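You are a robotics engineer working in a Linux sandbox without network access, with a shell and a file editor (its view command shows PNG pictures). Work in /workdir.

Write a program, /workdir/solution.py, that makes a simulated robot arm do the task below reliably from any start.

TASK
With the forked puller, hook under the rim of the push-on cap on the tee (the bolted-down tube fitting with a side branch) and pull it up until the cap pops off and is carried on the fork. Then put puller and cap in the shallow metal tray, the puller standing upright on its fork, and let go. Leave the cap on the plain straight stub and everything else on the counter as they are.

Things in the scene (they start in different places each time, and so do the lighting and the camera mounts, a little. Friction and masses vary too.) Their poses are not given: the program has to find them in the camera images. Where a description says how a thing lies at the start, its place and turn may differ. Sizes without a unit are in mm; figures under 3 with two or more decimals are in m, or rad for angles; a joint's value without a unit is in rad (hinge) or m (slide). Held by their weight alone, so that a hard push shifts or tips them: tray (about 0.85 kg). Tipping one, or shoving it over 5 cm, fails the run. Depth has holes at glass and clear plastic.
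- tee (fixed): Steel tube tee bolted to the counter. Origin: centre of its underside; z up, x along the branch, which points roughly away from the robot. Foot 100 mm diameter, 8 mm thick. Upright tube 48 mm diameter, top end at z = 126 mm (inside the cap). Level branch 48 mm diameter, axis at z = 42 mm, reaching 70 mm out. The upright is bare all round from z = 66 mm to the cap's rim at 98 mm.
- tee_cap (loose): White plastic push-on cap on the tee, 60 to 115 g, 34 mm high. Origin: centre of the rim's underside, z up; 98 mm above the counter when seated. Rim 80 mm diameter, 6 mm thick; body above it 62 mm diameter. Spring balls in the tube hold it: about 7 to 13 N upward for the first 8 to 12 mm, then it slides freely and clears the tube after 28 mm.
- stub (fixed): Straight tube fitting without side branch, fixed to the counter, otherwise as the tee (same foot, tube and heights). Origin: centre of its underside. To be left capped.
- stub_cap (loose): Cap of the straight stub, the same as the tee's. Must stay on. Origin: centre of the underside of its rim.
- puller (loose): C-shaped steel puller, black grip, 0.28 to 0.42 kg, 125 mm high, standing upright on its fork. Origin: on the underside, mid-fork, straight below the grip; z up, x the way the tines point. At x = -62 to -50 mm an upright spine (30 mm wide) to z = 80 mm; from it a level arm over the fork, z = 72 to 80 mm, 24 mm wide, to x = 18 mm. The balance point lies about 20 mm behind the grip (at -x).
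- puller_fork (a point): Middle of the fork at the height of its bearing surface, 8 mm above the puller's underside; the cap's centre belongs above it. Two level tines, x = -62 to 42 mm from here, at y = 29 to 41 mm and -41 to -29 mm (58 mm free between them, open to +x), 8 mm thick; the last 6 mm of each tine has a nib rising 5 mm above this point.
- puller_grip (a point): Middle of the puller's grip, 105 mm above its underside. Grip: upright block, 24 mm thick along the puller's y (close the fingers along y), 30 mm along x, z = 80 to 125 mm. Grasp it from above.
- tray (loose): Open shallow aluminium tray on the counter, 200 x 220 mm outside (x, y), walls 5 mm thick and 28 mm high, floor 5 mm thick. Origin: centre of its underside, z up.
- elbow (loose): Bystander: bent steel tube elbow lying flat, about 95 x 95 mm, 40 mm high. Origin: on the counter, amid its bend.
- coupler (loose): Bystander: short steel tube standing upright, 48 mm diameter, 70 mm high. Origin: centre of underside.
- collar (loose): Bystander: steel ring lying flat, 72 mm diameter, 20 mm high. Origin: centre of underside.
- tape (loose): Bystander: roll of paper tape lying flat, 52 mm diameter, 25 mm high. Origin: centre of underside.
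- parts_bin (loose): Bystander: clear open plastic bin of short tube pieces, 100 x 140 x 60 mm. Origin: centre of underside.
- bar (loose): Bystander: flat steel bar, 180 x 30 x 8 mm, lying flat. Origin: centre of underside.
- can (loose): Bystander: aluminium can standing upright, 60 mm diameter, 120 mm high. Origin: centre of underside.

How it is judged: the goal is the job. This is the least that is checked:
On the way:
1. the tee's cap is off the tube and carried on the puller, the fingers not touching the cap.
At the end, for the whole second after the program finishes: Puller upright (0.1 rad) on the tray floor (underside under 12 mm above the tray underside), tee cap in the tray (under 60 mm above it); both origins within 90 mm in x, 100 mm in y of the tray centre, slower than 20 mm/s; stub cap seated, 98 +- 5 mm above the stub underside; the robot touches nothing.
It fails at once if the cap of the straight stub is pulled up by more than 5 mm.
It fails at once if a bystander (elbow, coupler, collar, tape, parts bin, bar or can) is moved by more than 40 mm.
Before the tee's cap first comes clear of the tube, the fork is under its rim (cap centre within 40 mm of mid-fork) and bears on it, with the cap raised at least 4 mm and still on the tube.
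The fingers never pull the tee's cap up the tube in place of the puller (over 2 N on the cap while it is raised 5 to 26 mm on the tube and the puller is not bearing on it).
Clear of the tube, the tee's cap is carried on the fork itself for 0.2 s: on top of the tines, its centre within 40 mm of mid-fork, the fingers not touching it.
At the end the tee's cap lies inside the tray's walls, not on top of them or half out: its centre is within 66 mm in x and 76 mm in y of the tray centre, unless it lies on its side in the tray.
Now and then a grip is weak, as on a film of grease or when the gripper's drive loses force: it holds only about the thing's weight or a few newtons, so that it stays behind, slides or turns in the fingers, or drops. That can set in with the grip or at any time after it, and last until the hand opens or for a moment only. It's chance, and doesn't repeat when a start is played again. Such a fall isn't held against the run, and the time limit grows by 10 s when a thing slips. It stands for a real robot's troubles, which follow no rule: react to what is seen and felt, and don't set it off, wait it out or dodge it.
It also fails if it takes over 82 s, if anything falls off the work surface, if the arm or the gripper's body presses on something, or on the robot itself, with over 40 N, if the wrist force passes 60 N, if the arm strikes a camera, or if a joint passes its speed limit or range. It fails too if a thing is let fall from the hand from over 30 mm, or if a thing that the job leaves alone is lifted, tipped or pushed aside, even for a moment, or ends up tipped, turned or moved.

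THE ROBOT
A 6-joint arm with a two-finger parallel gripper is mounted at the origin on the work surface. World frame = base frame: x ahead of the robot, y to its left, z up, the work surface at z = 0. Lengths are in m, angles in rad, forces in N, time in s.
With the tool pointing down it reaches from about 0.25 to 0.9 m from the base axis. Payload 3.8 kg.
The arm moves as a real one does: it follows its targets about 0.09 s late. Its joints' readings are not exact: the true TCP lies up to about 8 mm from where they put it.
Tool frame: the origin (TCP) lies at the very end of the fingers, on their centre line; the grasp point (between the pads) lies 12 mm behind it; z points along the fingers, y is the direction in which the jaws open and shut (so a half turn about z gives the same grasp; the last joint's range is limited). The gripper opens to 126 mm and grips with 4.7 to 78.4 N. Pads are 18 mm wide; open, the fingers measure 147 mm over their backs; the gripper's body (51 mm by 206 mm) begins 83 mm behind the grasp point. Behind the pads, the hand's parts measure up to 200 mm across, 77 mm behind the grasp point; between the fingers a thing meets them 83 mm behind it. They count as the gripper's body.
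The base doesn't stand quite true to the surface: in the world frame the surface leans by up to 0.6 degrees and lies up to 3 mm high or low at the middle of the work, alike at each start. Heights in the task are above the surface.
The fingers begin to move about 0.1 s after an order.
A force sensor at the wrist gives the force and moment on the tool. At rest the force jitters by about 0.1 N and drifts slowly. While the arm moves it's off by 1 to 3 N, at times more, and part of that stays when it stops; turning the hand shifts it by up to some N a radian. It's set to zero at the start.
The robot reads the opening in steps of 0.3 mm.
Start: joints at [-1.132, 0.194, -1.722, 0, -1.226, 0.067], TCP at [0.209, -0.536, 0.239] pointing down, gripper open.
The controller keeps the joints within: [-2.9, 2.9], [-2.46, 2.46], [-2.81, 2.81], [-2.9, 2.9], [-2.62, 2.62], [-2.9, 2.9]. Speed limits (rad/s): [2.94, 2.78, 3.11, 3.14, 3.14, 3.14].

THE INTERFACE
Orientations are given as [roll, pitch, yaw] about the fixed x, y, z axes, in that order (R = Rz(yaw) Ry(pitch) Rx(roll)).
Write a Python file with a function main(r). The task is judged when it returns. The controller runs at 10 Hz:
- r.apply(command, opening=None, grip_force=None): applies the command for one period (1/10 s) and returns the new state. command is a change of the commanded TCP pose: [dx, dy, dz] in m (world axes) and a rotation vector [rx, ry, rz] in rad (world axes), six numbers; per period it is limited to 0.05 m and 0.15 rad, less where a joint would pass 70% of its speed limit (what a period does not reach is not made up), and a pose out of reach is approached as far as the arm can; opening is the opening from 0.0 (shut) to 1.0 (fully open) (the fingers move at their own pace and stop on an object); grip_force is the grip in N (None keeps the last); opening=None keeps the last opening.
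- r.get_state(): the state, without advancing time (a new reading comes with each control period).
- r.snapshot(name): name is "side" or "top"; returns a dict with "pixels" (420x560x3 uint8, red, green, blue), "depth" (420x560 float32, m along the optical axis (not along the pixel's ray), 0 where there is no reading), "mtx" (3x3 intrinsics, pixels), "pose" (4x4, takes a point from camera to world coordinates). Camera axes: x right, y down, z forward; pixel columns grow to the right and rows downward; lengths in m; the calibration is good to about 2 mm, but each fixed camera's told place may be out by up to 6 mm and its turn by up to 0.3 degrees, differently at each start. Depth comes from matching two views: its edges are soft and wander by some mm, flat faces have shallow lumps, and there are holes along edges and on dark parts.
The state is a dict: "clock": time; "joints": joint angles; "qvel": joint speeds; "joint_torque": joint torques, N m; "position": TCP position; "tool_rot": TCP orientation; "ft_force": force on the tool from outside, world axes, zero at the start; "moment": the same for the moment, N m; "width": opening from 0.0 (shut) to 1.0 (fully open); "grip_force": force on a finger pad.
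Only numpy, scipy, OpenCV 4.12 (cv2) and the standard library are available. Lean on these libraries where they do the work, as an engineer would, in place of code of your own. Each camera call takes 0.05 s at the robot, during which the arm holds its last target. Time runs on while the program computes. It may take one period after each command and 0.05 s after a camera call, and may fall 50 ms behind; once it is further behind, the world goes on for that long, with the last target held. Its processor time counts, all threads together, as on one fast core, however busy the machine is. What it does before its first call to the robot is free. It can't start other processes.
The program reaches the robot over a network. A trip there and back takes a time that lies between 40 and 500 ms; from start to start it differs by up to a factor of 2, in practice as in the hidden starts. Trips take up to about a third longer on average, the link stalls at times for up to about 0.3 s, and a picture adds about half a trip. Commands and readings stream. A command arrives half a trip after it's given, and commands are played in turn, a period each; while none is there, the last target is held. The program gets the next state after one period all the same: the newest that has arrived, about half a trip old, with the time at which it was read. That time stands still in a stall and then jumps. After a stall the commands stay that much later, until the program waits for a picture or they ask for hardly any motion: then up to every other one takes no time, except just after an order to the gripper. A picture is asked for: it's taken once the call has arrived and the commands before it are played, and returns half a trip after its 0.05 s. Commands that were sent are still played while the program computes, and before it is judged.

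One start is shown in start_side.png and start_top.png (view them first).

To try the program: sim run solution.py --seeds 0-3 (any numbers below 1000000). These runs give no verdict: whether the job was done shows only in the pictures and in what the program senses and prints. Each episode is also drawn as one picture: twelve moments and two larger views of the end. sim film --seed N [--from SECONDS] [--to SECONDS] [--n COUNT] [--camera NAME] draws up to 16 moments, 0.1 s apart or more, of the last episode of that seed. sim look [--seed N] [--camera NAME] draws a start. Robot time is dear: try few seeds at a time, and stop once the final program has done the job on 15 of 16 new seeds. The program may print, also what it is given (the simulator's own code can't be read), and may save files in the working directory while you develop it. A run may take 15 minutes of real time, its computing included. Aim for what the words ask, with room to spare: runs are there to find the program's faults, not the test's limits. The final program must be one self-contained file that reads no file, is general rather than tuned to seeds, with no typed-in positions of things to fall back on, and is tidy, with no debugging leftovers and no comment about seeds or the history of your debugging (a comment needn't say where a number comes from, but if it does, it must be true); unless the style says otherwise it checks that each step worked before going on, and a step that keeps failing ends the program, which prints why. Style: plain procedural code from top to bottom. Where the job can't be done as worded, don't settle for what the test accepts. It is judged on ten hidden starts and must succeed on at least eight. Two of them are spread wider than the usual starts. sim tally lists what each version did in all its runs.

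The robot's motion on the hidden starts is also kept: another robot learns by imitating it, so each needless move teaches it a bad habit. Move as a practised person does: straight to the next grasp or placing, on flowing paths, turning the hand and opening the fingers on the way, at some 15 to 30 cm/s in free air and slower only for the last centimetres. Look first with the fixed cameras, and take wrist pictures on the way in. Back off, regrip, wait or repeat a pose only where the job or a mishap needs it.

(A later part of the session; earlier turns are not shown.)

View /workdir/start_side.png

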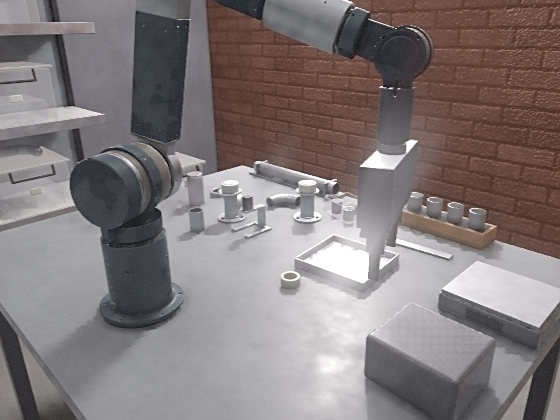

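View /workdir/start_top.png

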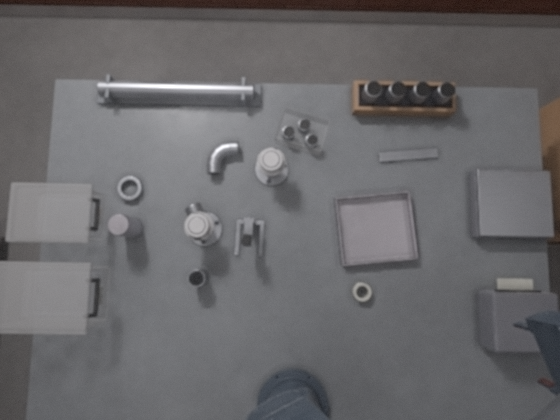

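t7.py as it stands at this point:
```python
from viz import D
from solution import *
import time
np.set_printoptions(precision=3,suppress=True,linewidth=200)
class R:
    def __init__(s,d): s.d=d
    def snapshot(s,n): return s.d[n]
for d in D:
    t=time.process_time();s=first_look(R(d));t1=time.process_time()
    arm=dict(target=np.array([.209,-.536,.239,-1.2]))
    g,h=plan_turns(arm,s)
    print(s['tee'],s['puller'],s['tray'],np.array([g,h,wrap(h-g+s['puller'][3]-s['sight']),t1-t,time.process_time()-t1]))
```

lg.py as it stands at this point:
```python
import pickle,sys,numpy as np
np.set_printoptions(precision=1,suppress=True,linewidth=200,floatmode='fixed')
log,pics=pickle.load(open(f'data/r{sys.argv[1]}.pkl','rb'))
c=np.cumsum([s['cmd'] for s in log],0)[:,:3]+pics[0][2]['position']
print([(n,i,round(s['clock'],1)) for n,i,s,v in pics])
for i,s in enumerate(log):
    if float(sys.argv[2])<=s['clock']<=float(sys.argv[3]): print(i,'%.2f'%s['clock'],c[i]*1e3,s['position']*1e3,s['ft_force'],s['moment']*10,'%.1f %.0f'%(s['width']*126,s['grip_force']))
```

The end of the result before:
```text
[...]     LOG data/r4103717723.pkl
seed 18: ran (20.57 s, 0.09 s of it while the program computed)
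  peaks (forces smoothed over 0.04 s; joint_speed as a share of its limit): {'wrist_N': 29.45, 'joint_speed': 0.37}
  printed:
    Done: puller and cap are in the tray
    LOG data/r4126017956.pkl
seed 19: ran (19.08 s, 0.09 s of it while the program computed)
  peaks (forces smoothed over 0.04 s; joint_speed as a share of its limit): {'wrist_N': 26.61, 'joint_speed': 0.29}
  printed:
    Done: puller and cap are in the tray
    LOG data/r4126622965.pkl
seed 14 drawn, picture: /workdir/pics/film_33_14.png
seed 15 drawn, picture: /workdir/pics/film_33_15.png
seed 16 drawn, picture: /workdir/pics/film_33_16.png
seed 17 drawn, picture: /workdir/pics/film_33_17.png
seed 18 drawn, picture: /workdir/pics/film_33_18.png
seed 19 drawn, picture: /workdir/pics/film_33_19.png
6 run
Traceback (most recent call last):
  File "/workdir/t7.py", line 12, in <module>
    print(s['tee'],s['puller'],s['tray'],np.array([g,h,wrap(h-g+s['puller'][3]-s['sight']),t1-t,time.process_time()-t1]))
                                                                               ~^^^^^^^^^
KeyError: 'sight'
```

```bash
cd /workdir; sed -i "s/s\['sight'\]/bearing(s['tee']-s['side_eye'])/" t7.py; python3 t7.py; python3 t8.py 4105347581 4106028977 4106657886 4103717723 4126017956 4126622965; python3 lg.py 4106028977 0 30 | cut -c1-130
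```

View /workdir/a.png

```text
[ 0.604 -0.076] [0.454 0.053 0.    0.712] [ 0.432 -0.321  0.005  0.109] [-2.429 -2.461  0.     0.545  0.062]
[0.569 0.315] [0.575 0.049 0.    0.992] [ 0.447 -0.273  0.005 -0.131] [0.992 0.892 0.    0.396 0.05 ]
[0.469 0.189] [ 0.497  0.038  0.    -0.718] [ 0.573 -0.213  0.005  0.029] [-0.718  0.897  0.     0.38   0.05 ]
[ 0.528 -0.077] [0.468 0.115 0.    2.599] [ 0.564 -0.312  0.005  0.289] [-0.542 -2.428  0.     0.383  0.049]
[0.55  0.289] [ 0.492 -0.055  0.     1.184] [ 0.435 -0.339  0.005  0.269] [1.184 0.891 0.    0.383 0.049]
[0.568 0.246] [ 0.439  0.11   0.    -0.94 ] [ 0.489 -0.363  0.005  0.069] [-0.94   0.859  0.     0.352  0.061]
[0.63 0.09] [ 0.446 -0.02   0.    -1.644] [ 0.567 -0.291  0.005 -0.211] [-1.644  0.747  0.     0.371  0.06 ]
[0.625 0.018] [0.488 0.126 0.    0.898] [ 0.621 -0.201  0.005  0.149] [-2.243 -2.426  0.     0.354  0.061]
4105347581 [0.555 0.201] [0.461 0.031 0.    1.025] [ 0.51  -0.375  0.005  0.029]
  side 120 171
4106028977 [ 0.561 -0.014] [ 0.455  0.148  0.    -0.311] [ 0.576 -0.336  0.005 -0.011]
  side 110 148
4106657886 [0.478 0.259] [ 0.442  0.007  0.    -1.327] [ 0.516 -0.225  0.005  0.029]
  side 89 144
4103717723 [0.603 0.025] [0.494 0.093 0.    0.685] [ 0.564 -0.309  0.005  0.029]
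  side 87 148
4126017956 [0.606 0.291] [ 0.481  0.119  0.    -1.945] [ 0.567 -0.345  0.005  0.189]
  side 92 189
4126622965 [0.422 0.35 ] [ 0.493  0.137  0.    -1.381] [ 0.549 -0.3    0.005  0.169]
  side 88 207
[('top', 0, 0.1), ('side', 0, 0.3), ('side', 67, 7.4), ('side', 161, 17.0)]
0 0.57 [ 209.4 -532.8  237.2] [ 208.6 -535.0  237.4] [-0.0 -0.1  0.1] [ 0.1 -0.1  0.1] 126.1 0
1 0.67 [ 212.5 -524.1  236.3] [ 208.6 -535.0  237.5] [ 0.0  0.3 -0.5] [ 0.2 -0.1  0.1] 126.1 0
2 0.77 [ 218.8 -506.6  234.4] [ 209.0 -533.2  238.7] [-0.4 -1.1  0.6] [-0.9  0.2 -0.2] 112.2 0
3 0.87 [ 227.5 -482.5  231.9] [ 212.4 -523.0  237.6] [-0.1 -1.5 -0.3] [-1.1  0.5  0.1] 90.7 0
4 0.97 [ 236.9 -456.3  229.1] [ 219.1 -503.3  234.9] [-0.3 -0.6 -0.5] [-0.4  0.2 -0.1] 72.6 0
5 1.07 [ 246.4 -430.1  226.3] [ 227.8 -478.3  232.3] [-0.1  0.0 -0.2] [-0.1  0.1  0.0] 69.5 0
6 1.17 [ 255.8 -403.8  223.5] [ 237.3 -451.7  229.8] [-0.0  1.0 -0.3] [ 0.1 -0.0  0.0] 69.0 0
7 1.27 [ 265.3 -377.6  220.8] [ 246.9 -425.3  227.3] [-0.2 -0.1 -0.2] [-0.0 -0.2 -0.0] 69.0 0
8 1.37 [ 274.7 -351.4  218.0] [ 256.4 -399.1  224.6] [-0.1  0.1 -0.6] [ 0.1 -0.2  0.0] 69.0 0
9 1.47 [ 284.2 -325.1  215.2] [ 265.8 -373.0  221.8] [-0.7  0.0 -0.3] [ 0.1 -0.2 -0.1] 69.0 0
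10 1.57 [ 293.6 -298.9  212.4] [ 275.3 -346.9  219.0] [ 1.2 -0.7  0.3] [-0.1 -0.1  0.0] 69.0 0
11 1.68 [ 303.1 -272.7  209.7] [ 285.5 -318.6  216.1] [ 0.4  0.1 -0.1] [ 0.0 -0.1  0.0] 69.0 0
12 1.77 [ 312.5 -246.4  206.9] [ 294.1 -294.7  213.5] [0.4 0.3 0.7] [ 0.1 -0.1  0.2] 69.0 0
13 1.87 [ 322.0 -220.2  204.1] [ 303.6 -268.6  210.8] [-0.5  0.3 -0.3] [-0.0 -0.2  0.0] 69.0 0
14 1.97 [ 331.5 -194.0  201.3] [ 313.1 -242.5  208.1] [-1.3 -0.5  0.3] [-0.0 -0.1  0.0] 69.0 0
15 2.07 [ 340.9 -167.7  198.6] [ 322.6 -216.4  205.3] [-0.6  0.7  0.3] [ 0.0 -0.2 -0.1] 69.0 0
16 2.17 [ 350.4 -141.5  195.8] [ 332.1 -190.3  202.6] [-1.2  0.4 -0.5] [ 0.3 -0.1  0.0] 69.0 0
17 2.27 [ 359.8 -115.3  193.0] [ 341.6 -164.2  199.8] [-0.4 -1.0 -0.5] [-0.0 -0.2  0.0] 69.0 0
18 2.37 [369.3 -89.1 190.2] [ 351.1 -138.0  197.1] [-0.5 -0.5 -0.9] [ 0.1 -0.1  0.0] 69.0 0
19 2.48 [378.7 -62.8 187.5] [ 361.8 -109.8  195.8] [0.0 0.2 0.2] [ 0.2 -0.1 -0.1] 69.0 0
20 2.57 [388.2 -36.6 184.7] [370.3 -85.8 194.1] [-0.0 -0.7  0.8] [ 0.0 -0.3  0.1] 69.0 0
21 2.67 [397.6 -10.4 181.9] [377.6 -57.2 189.0] [-0.6  0.6 -0.3] [-0.0  0.1 -0.0] 69.0 0
22 2.77 [407.1  15.9 179.1] [385.8 -31.3 185.2] [-0.8  1.4 -0.7] [ 0.2 -0.2  0.2] 69.0 0
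23 2.87 [416.5  42.1 176.4] [394.8  -7.5 183.0] [-0.5  0.0 -0.2] [ 0.2 -0.1  0.2] 69.0 0
24 2.97 [426.0  68.3 173.6] [404.5  18.5 180.5] [-0.2 -0.5  0.5] [ 0.1 -0.2  0.1] 69.0 0
25 3.07 [435.4  94.6 170.8] [414.0  44.4 177.9] [-0.9 -0.1  0.2] [-0.1 -0.1 -0.1] 69.0 0
26 3.17 [444.1 118.7 167.0] [423.5  70.4 175.3] [-0.4 -1.0 -0.2] [-0.0 -0.1  0.1] 69.0 0
27 3.27 [450.5 136.5 160.0] [433.0  96.1 172.5] [-0.8  0.2  0.1] [ 0.2 -0.2 -0.0] 69.0 0
28 3.37 [453.8 145.6 148.6] [441.9 119.3 168.4] [-0.2  0.9  0.8] [ 0.6 -0.4  0.0] 69.0 0
29 3.47 [454.7 148.1 133.8] [448.6 136.3 161.0] [-0.4  1.3  1.0] [ 0.9 -0.5 -0.0] 69.0 0
30 3.57 [454.8 148.2 117.9] [452.8 145.1 148.7] [-1.7  0.8 -0.9] [0.4 0.7 0.1] 69.0 0
31 3.67 [454.8 148.2 103.1] [457.5 148.5 135.4] [-0.3  0.7  0.2] [ 0.5 -0.8 -0.0] 69.0 0
32 3.77 [454.8 148.2  92.0] [457.8 148.7 119.7] [-0.9  0.3 -0.0] [ 0.0 -0.2  0.2] 69.0 0
33 3.87 [454.8 148.2  86.0] [456.6 148.2 104.9] [-0.9 -0.1 -0.5] [ 0.2 -0.0 -0.1] 69.0 0
34 3.97 [454.8 148.2  84.3] [455.6 147.8  93.5] [-0.6 -0.0 -0.2] [-0.1 -0.0  0.1] 69.0 0
35 4.07 [454.8 148.2  84.1] [455.1 147.5  87.3] [-0.7  0.1 -0.4] [ 0.0 -0.1 -0.1] 69.0 0
36 4.17 [454.8 148.2  84.1] [455.3 147.6  85.8] [-0.6 -0.0 -0.3] [ 0.1 -0.1  0.2] 69.0 0
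37 4.27 [454.8 148.2  84.1] [455.6 147.7  85.8] [-0.7 -0.0  0.3] [ 0.1 -0.3  0.1] 69.0 0
38 4.37 [454.8 148.2  84.1] [455.6 147.8  85.8] [-0.5 -0.0  0.2] [ 0.1 -0.2  0.2] 55.1 0
39 4.47 [454.8 148.2  84.1] [455.7 147.8  85.8] [ 0.9 -0.1  0.3] [ 0.3 -1.9  0.4] 31.9 0
40 4.58 [454.8 148.2  84.1] [455.8 147.8  85.8] [0.3 0.2 3.1] [-0.6 -1.6  0.2] 23.7 74
41 4.67 [454.8 148.2  85.4] [455.8 147.8  85.8] [0.6 0.4 3.4] [-0.2 -1.9  0.1] 23.7 74
42 4.77 [454.8 148.2  90.4] [455.8 147.8  85.8] [0.6 0.4 3.7] [-0.3 -2.2  0.3] 23.7 74
43 4.87 [454.8 148.2 100.4] [455.8 147.8  85.8] [0.4 0.4 3.5] [-0.3 -2.1  0.3] 23.7 74
44 4.97 [454.8 147.5 114.2] [451.7 146.1  87.7] [-0.1 -0.5 -4.5] [-0.2 -1.3  0.2] 23.7 74
45 5.07 [455.0 144.1 129.6] [448.8 144.9  97.3] [-1.4 -0.7 -4.3] [-0.7 -0.2  0.1] 23.7 74
46 5.17 [455.5 136.0 145.5] [451.4 146.0 114.6] [ 0.3  0.3 -3.3] [ 0.4 -1.5 -0.0] 23.7 74
47 5.27 [456.2 123.3 162.0] [453.3 144.2 132.1] [ 0.0  0.6 -3.2] [ 1.1 -1.3 -0.0] 23.7 74
48 5.38 [457.0 108.1 178.7] [453.6 135.0 149.5] [-0.3  0.4 -3.3] [ 0.5 -1.1  0.0] 23.7 74
49 5.47 [457.9  92.3 195.5] [454.1 123.0 164.4] [-1.0  0.5 -3.2] [ 0.2 -1.1  0.1] 23.7 74
50 5.58 [458.8  76.1 211.6] [455.2 106.3 182.5] [-0.4  0.6 -5.1] [-0.1 -1.0  0.2] 23.7 74
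51 5.67 [459.8  58.8 224.8] [456.3  91.7 197.9] [-1.1  0.3 -4.7] [-0.3 -1.1  0.2] 23.7 74
52 5.77 [460.9  39.3 233.2] [457.7  75.4 213.7] [-0.9 -0.4 -3.5] [ 0.1 -1.2  0.1] 23.7 74
53 5.87 [462.1  17.8 236.7] [459.4  57.9 226.4] [-0.5  0.1 -3.6] [ 0.6 -1.2  0.2] 23.7 74
54 5.97 [463.4  -4.5 236.6] [460.9  38.3 234.3] [-0.3  0.7 -3.5] [ 0.6 -1.1  0.1] 23.7 74
55 6.07 [464.6 -25.4 232.4] [462.2  16.7 237.2] [-0.7  0.6 -3.2] [ 0.3 -1.0  0.1] 23.7 74
56 6.17 [465.6 -43.8 222.8] [462.9  -5.4 237.6] [-0.5 -0.8 -2.7] [-0.0 -1.2  0.3] 23.7 74
57 6.27 [466.5 -59.9 208.3] [463.4 -26.0 235.8] [-0.9 -0.5 -1.7] [-0.1  0.3  0.3] 23.7 74
58 6.37 [467.5 -74.3 191.9] [468.3 -44.3 228.8] [-0.6 -0.5 -2.0] [-0.0 -1.7  0.3] 23.7 74
59 6.47 [469.5 -85.2 177.5] [470.1 -60.3 214.5] [ 0.1 -1.2 -3.8] [ 0.1 -1.0  0.3] 23.7 74
60 6.57 [473.3 -90.1 168.0] [470.3 -74.0 197.5] [-1.9 -0.1 -3.7] [ 0.1 -0.5  0.2] 23.7 74
61 6.67 [478.9 -88.7 163.8] [471.7 -84.0 183.2] [-1.3 -1.2 -4.1] [-0.3 -0.1  0.2] 23.7 74
62 6.77 [484.6 -84.3 162.9] [474.4 -88.0 173.3] [-1.6 -1.0 -4.0] [-0.5 -0.7  0.2] 23.7 74
63 6.88 [488.6 -80.6 162.9] [477.1 -88.0 165.8] [-1.8 -0.9 -4.2] [0.1 0.0 0.3] 23.7 74
64 6.97 [490.3 -78.9 162.9] [482.9 -85.6 164.4] [-1.2 -0.2 -3.6] [ 0.4 -1.2  0.3] 23.7 74
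65 7.07 [490.7 -78.6 162.8] [488.8 -82.0 164.9] [-0.4 -0.2 -2.9] [ 1.0 -1.6  0.3] 23.7 74
66 7.17 [490.7 -78.6 162.8] [490.9 -79.8 164.8] [-0.3 -0.6 -3.6] [ 1.1 -1.4  0.4] 23.7 74
67 7.46 [490.7 -78.6 162.8] [491.0 -79.3 164.5] [-0.8 -0.7 -3.5] [ 0.8 -0.8  0.2] 23.7 74
68 7.56 [490.4 -74.8 162.8] [491.1 -79.3 164.5] [-1.3 -0.7 -3.5] [ 0.8 -0.6  0.3] 23.7 74
69 7.66 [492.7 -70.4 162.8] [491.6 -78.7 164.5] [-1.1 -1.3 -3.3] [ 0.0 -0.8  0.5] 23.7 74
70 7.76 [497.8 -65.6 162.8] [492.1 -75.2 164.5] [-1.0 -1.1 -3.1] [ 0.5 -0.9  0.4] 23.7 74
71 7.86 [503.0 -60.9 162.7] [493.3 -70.2 163.4] [-1.0 -1.3 -3.3] [0.8 0.1 0.2] 23.7 74
72 7.96 [508.0 -56.2 162.7] [498.6 -65.1 163.1] [-1.2 -0.5 -4.0] [ 0.8 -0.8  0.2] 23.7 74
73 8.06 [512.2 -52.4 162.7] [505.3 -60.3 163.5] [-0.7 -0.2 -2.6] [ 0.7 -1.1  0.1] 23.7 74
74 8.16 [515.7 -49.2 162.7] [510.9 -55.9 163.6] [-0.8 -0.3 -2.6] [ 0.8 -1.1  0.3] 23.7 74
75 8.27 [519.0 -46.1 162.6] [515.4 -51.8 163.5] [-0.9 -0.3 -3.4] [ 0.9 -1.0  0.3] 23.7 74
76 8.37 [522.3 -43.1 162.6] [518.0 -48.8 163.5] [-1.2 -0.4 -3.4] [ 0.7 -0.8  0.1] 23.7 74
77 8.46 [525.6 -40.0 162.6] [520.6 -46.1 163.6] [-1.1 -0.8 -3.1] [ 0.7 -0.8  0.2] 23.7 74
78 8.56 [528.9 -36.9 162.6] [523.7 -43.1 163.7] [-1.0 -0.6 -3.4] [ 0.8 -0.8  0.1] 23.7 74
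79 8.66 [532.2 -33.9 162.6] [526.9 -40.0 163.7] [-0.9 -0.4 -3.6] [ 0.7 -0.9  0.2] 23.7 74
80 8.76 [535.5 -30.8 162.5] [530.1 -37.0 163.7] [-0.9 -0.7 -3.4] [ 0.8 -0.9  0.2] 23.7 74
81 8.86 [538.8 -27.8 162.5] [533.4 -33.9 163.6] [-1.1 -0.9 -3.4] [ 0.8 -1.0  0.3] 23.7 74
82 8.96 [542.1 -24.7 162.5] [536.7 -30.8 163.6] [-0.9 -0.5 -3.3] [ 0.7 -1.0  0.2] 23.7 74
83 9.07 [545.4 -21.7 162.5] [540.2 -27.5 163.6] [-0.9 -0.8 -3.4] [ 0.7 -1.0  0.3] 23.7 74
84 9.16 [548.1 -19.2 162.5] [543.2 -24.7 163.6] [-0.5 -0.5 -3.4] [ 0.8 -0.9  0.3] 23.7 74
85 9.26 [550.2 -17.3 162.5] [546.4 -21.8 163.6] [-0.6 -0.5 -3.5] [ 0.9 -1.2  0.3] 23.7 74
86 9.36 [551.8 -15.7 162.5] [549.1 -19.3 163.5] [-0.5 -0.4 -3.6] [ 0.9 -1.2  0.4] 23.7 74
87 9.47 [553.1 -14.6 162.4] [551.1 -17.4 163.5] [-0.9 -0.6 -3.4] [ 0.8 -1.1  0.3] 23.7 74
88 9.56 [554.1 -13.6 162.4] [552.4 -16.1 163.5] [-0.9 -0.6 -3.4] [ 0.7 -1.2  0.2] 23.7 74
89 9.66 [555.2 -12.7 162.4] [553.6 -15.0 163.5] [-1.1 -0.5 -3.6] [ 0.8 -1.0  0.3] 23.7 74
90 9.76 [556.2 -11.7 162.4] [554.6 -14.1 163.5] [-1.0 -0.9 -3.5] [ 0.8 -1.0  0.3] 23.7 74
91 9.86 [557.2 -10.8 162.4] [555.7 -13.2 163.6] [-0.9 -0.3 -3.3] [ 0.8 -1.1  0.4] 23.7 74
92 9.96 [558.2  -9.8 162.4] [556.7 -12.3 163.6] [-0.9 -0.4 -3.4] [ 0.9 -1.0  0.4] 23.7 74
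93 10.06 [559.3  -8.9 162.4] [557.8 -11.3 163.5] [-0.4 -0.4 -3.4] [ 0.7 -1.0  0.2] 23.7 74
94 10.16 [560.3  -7.9 162.4] [558.8 -10.3 163.5] [-1.1 -0.7 -3.3] [ 0.7 -1.2  0.3] 23.7 74
95 10.26 [561.3  -7.0 162.4] [559.8  -9.4 163.5] [-0.8 -0.5 -3.1] [ 0.9 -0.9  0.3] 23.7 74
96 10.36 [562.4  -6.0 162.4] [560.9  -8.4 163.5] [-1.2 -0.5 -3.5] [ 0.7 -0.9  0.2] 23.7 74
97 10.46 [563.4  -5.1 162.4] [561.9  -7.5 163.5] [-0.9 -0.6 -3.4] [ 0.7 -0.8  0.4] 23.7 74
98 10.56 [564.4  -4.1 162.4] [562.9  -6.5 163.5] [-0.9 -0.5 -3.3] [ 0.8 -0.9  0.2] 23.7 74
99 10.66 [565.4  -3.2 162.4] [563.9  -5.5 163.5] [-1.0 -0.3 -3.5] [ 0.6 -1.0  0.1] 23.7 74
100 10.76 [566.5  -2.2 162.4] [565.0  -4.6 163.5] [-0.7 -0.7 -3.4] [ 0.7 -1.0  0.3] 23.7 74
101 10.87 [567.5  -1.3 162.4] [566.1  -3.6 163.5] [-1.0 -0.5 -3.5] [ 0.8 -1.0  0.3] 23.7 74
102 10.96 [568.5  -0.3 162.4] [567.0  -2.7 163.5] [-1.0 -0.5 -3.4] [ 0.8 -1.1  0.4] 23.7 74
103 11.07 [569.6   0.6 162.4] [568.1  -1.7 163.5] [-0.9 -0.3 -3.5] [ 0.7 -0.9  0.3] 23.7 74
104 11.16 [570.6   1.6 162.3] [569.1  -0.8 163.5] [-1.0 -0.4 -3.1] [ 0.9 -0.9  0.2] 23.7 74
105 11.26 [571.6   2.5 162.3] [569.6   0.0 163.3] [-2.6 -2.3 -3.2] [-4.5  4.0  0.6] 23.7 74
106 11.36 [567.3  -1.8 164.9] [570.1   0.9 163.1] [-4.1 -3.0 -3.5] [-5.4  8.6  0.2] 23.7 74
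107 11.46 [565.6  -3.6 167.9] [570.4   1.2 163.1] [-3.3 -2.3 -3.2] [-3.6  6.2  0.1] 23.7 74
108 11.57 [564.9  -4.3 170.9] [570.1   0.8 165.0] [-0.9 -0.3 -3.7] [ 0.6 -0.4  0.3] 23.7 74
109 11.66 [564.6  -4.5 173.9] [568.8  -0.8 168.7] [-1.1 -0.8 -3.3] [ 0.9 -1.1  0.3] 23.7 74
110 11.76 [564.5  -4.7 176.9] [566.9  -2.7 172.6] [-0.7 -0.7 -3.0] [ 0.6 -0.7  0.2] 23.7 74
111 11.86 [564.4  -4.7 179.9] [565.6  -4.0 175.6] [-0.8 -0.5 -3.3] [ 0.6 -1.0  0.3] 23.7 74
112 11.96 [564.4  -4.7 182.9] [564.0  -4.8 177.7] [-0.6 -0.4 -4.5] [ 0.7 -2.0  0.1] 23.7 74
113 12.06 [564.4  -4.7 185.9] [562.5  -5.3 179.3] [ 0.4 -0.6 -7.9] [ 0.3 -4.3  0.4] 23.7 74
114 12.17 [564.4  -4.7 188.9] [561.4  -5.5 181.7] [-0.4 -0.9 -9.9] [ 0.4 -3.0  0.2] 23.7 74
115 12.27 [564.4  -4.7 191.9] [562.1  -5.5 185.7] [-1.3 -0.5 -9.7] [0.7 1.0 0.1] 23.7 74
116 12.36 [564.4  -4.7 194.9] [563.7  -5.5 189.9] [-1.1 -0.5 -4.5] [ 0.4 -0.6  0.3] 23.7 74
117 12.46 [564.4  -4.7 200.4] [564.9  -5.4 194.0] [-1.0 -0.4 -4.3] [ 0.8 -0.5  0.1] 23.7 74
118 12.56 [564.4  -4.7 208.4] [564.6  -5.4 197.3] [-0.6 -0.5 -4.5] [ 0.6 -1.0  0.0] 23.7 74
119 12.66 [564.4  -4.7 218.9] [564.1  -5.5 202.7] [-0.7 -0.3 -5.2] [ 0.8 -0.8  0.2] 23.7 74
120 12.77 [564.4  -4.7 230.9] [564.2  -5.4 212.2] [-0.7 -0.1 -5.2] [ 0.6 -0.9  0.3] 23.7 74
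121 12.86 [564.5  -6.6 241.6] [564.6  -5.4 222.6] [-0.5 -0.2 -5.1] [ 0.7 -0.9  0.1] 23.7 74
122 12.96 [564.8 -14.1 248.7] [565.1  -5.7 235.0] [-0.3 -0.5 -4.8] [ 1.3 -1.0  0.3] 23.7 74
123 13.06 [565.5 -29.2 250.7] [565.7  -8.5 245.5] [-0.6  0.4 -3.5] [ 1.8 -1.0  0.3] 23.7 74
124 13.16 [566.5 -50.0 249.1] [566.3 -17.2 251.8] [-0.5  1.0 -3.4] [ 2.3 -1.0  0.3] 23.7 74
125 13.26 [567.5 -72.8 246.2] [567.0 -32.9 254.2] [-0.2  0.3 -4.2] [ 2.0 -1.2  0.2] 23.7 74
126 13.36 [568.5 -95.4 242.9] [567.2 -54.1 255.3] [-1.2 -0.4 -3.4] [ 1.2 -0.7  0.2] 23.7 74
127 13.46 [ 569.5 -117.7  238.4] [566.7 -77.1 253.3] [-1.1 -0.6 -4.2] [ 0.6 -0.8  0.2] 23.7 74
128 13.57 [ 570.5 -139.3  231.7] [ 566.8 -101.8  249.2] [-1.7 -1.3 -5.4] [ 0.9 -0.8  0.3] 23.7 74
129 13.66 [ 571.4 -160.3  223.0] [ 568.0 -122.1  244.7] [-0.3 -0.8 -4.4] [ 0.9 -0.9  0.3] 23.7 74
130 13.76 [ 572.3 -180.9  213.1] [ 569.2 -143.7  237.9] [-1.2 -0.6 -4.7] [ 0.8 -1.0  0.5] 23.7 74
131 13.87 [ 573.3 -201.4  202.9] [ 570.2 -166.2  228.2] [-0.6 -0.4 -4.5] [ 0.9 -0.8  0.3] 23.7 74
132 13.96 [ 574.2 -221.9  192.7] [ 571.0 -185.0  218.9] [-1.1 -0.1 -4.4] [ 1.0 -0.6  0.2] 23.7 74
133 14.06 [ 575.1 -242.4  182.6] [ 571.8 -205.4  208.7] [-0.7 -0.1 -3.8] [ 1.0 -0.8  0.2] 23.7 74
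134 14.16 [ 576.0 -262.9  172.4] [ 572.9 -225.9  198.6] [-0.1 -0.2 -4.8] [ 1.0 -0.7  0.1] 23.7 74
135 14.26 [ 577.0 -283.4  162.2] [ 573.9 -246.4  188.5] [-0.6 -1.2 -4.1] [ 1.1 -0.5  0.2] 23.7 74
136 14.36 [ 577.8 -302.4  151.7] [ 574.9 -266.9  178.4] [ 0.6 -0.3 -4.2] [ 1.1 -0.5  0.3] 23.7 74
137 14.46 [ 578.4 -316.6  140.6] [ 576.0 -287.2  168.3] [-1.4 -0.7 -4.0] [ 0.8 -0.6  0.3] 23.7 74
138 14.56 [ 578.8 -324.1  129.9] [ 577.1 -305.6  157.7] [-1.4 -2.1 -4.3] [-0.0 -0.6  0.3] 23.7 74
139 14.66 [ 578.9 -326.3  120.7] [ 577.7 -319.2  146.6] [-0.5 -2.0 -4.5] [-0.4 -0.6  0.3] 23.7 74
140 14.76 [ 578.9 -326.4  113.5] [ 578.6 -326.3  135.0] [-1.4 -2.9 -5.2] [-0.9  0.2  0.3] 24.0 15
141 14.86 [ 578.9 -326.4  107.8] [ 581.0 -328.7  125.7] [-0.2 -1.3 -4.5] [ 0.7 -0.7  0.4] 24.0 15
142 14.96 [ 578.9 -326.4  103.2] [ 582.0 -329.2  118.0] [ 0.4 -1.3 -4.2] [ 0.7 -1.1  0.2] 24.0 15
143 15.06 [ 578.9 -326.4  100.0] [ 580.4 -328.4  110.6] [-0.2 -0.9 -4.4] [ 1.1 -0.2  0.1] 24.0 15
144 15.16 [ 578.9 -326.4   97.7] [ 579.3 -327.9  104.9] [-0.6 -0.5 -4.8] [ 1.1 -0.3  0.2] 24.0 15
145 15.26 [ 578.9 -326.4   95.7] [ 579.1 -327.8  101.3] [-0.7 -0.7 -4.7] [ 1.1 -0.5  0.3] 24.0 15
146 15.36 [ 578.9 -326.4   93.7] [ 579.2 -327.8   98.9] [-0.6 -0.8 -4.4] [ 1.1 -0.6  0.1] 24.0 15
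147 15.46 [ 578.9 -326.4   91.7] [ 579.2 -327.8   96.9] [-0.6 -0.7 -3.0] [ 0.3 -0.4  0.2] 24.0 15
148 15.56 [ 578.9 -326.4   89.7] [ 579.5 -328.0   95.7] [-4.0  0.5 20.3] [ 2.2  5.9 -0.9] 24.0 15
149 15.66 [ 579.5 -328.0   95.7] [ 579.7 -328.1   95.5] [-5.7  1.9 28.9] [ 4.9  9.1 -1.6] 24.0 15
150 15.76 [ 579.5 -328.0   95.7] [ 580.4 -328.4   95.2] [-3.0  0.4 25.4] [ 2.3  4.3 -1.6] 24.0 15
151 15.86 [ 579.5 -328.0   95.7] [ 579.9 -328.2   94.6] [-1.3 -0.1 -0.8] [0.5 0.5 0.4] 37.9 0
152 15.96 [ 579.5 -328.0   95.7] [ 579.8 -328.1   94.7] [-0.9 -1.3 -0.1] [ 0.5 -0.2  0.3] 58.5 0
153 16.07 [ 579.5 -328.0   97.3] [ 578.9 -327.7   94.8] [-0.8 -0.7  0.4] [ 0.2 -0.3  0.1] 65.0 0
154 16.16 [ 579.5 -328.0  104.0] [ 578.7 -327.6   95.1] [-0.9 -0.7  0.1] [ 0.2 -0.2  0.3] 65.6 0
155 16.26 [ 579.5 -328.0  117.3] [ 578.6 -327.5   96.6] [-0.5 -0.6 -0.0] [ 0.1 -0.2  0.3] 65.9 0
156 16.36 [ 579.5 -328.0  135.3] [ 577.6 -327.0  101.7] [-0.6 -0.1 -1.8] [ 0.3 -0.2  0.2] 65.9 0
157 16.46 [ 579.5 -328.0  152.3] [ 578.0 -327.2  116.8] [-0.2 -0.5 -1.4] [ 0.2 -0.2  0.4] 65.9 0
158 16.56 [ 579.5 -328.0  164.0] [ 579.8 -328.1  138.2] [-1.0 -0.1 -0.1] [ 0.1 -0.2  0.3] 65.9 0
159 16.66 [ 579.5 -328.0  169.4] [ 581.4 -328.9  157.5] [-0.6 -0.9  1.4] [ 0.1 -0.3  0.3] 65.9 0
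160 16.76 [ 579.5 -328.0  170.7] [ 581.7 -329.1  168.9] [-1.0 -0.9  0.9] [ 0.2 -0.3  0.2] 65.9 0
```

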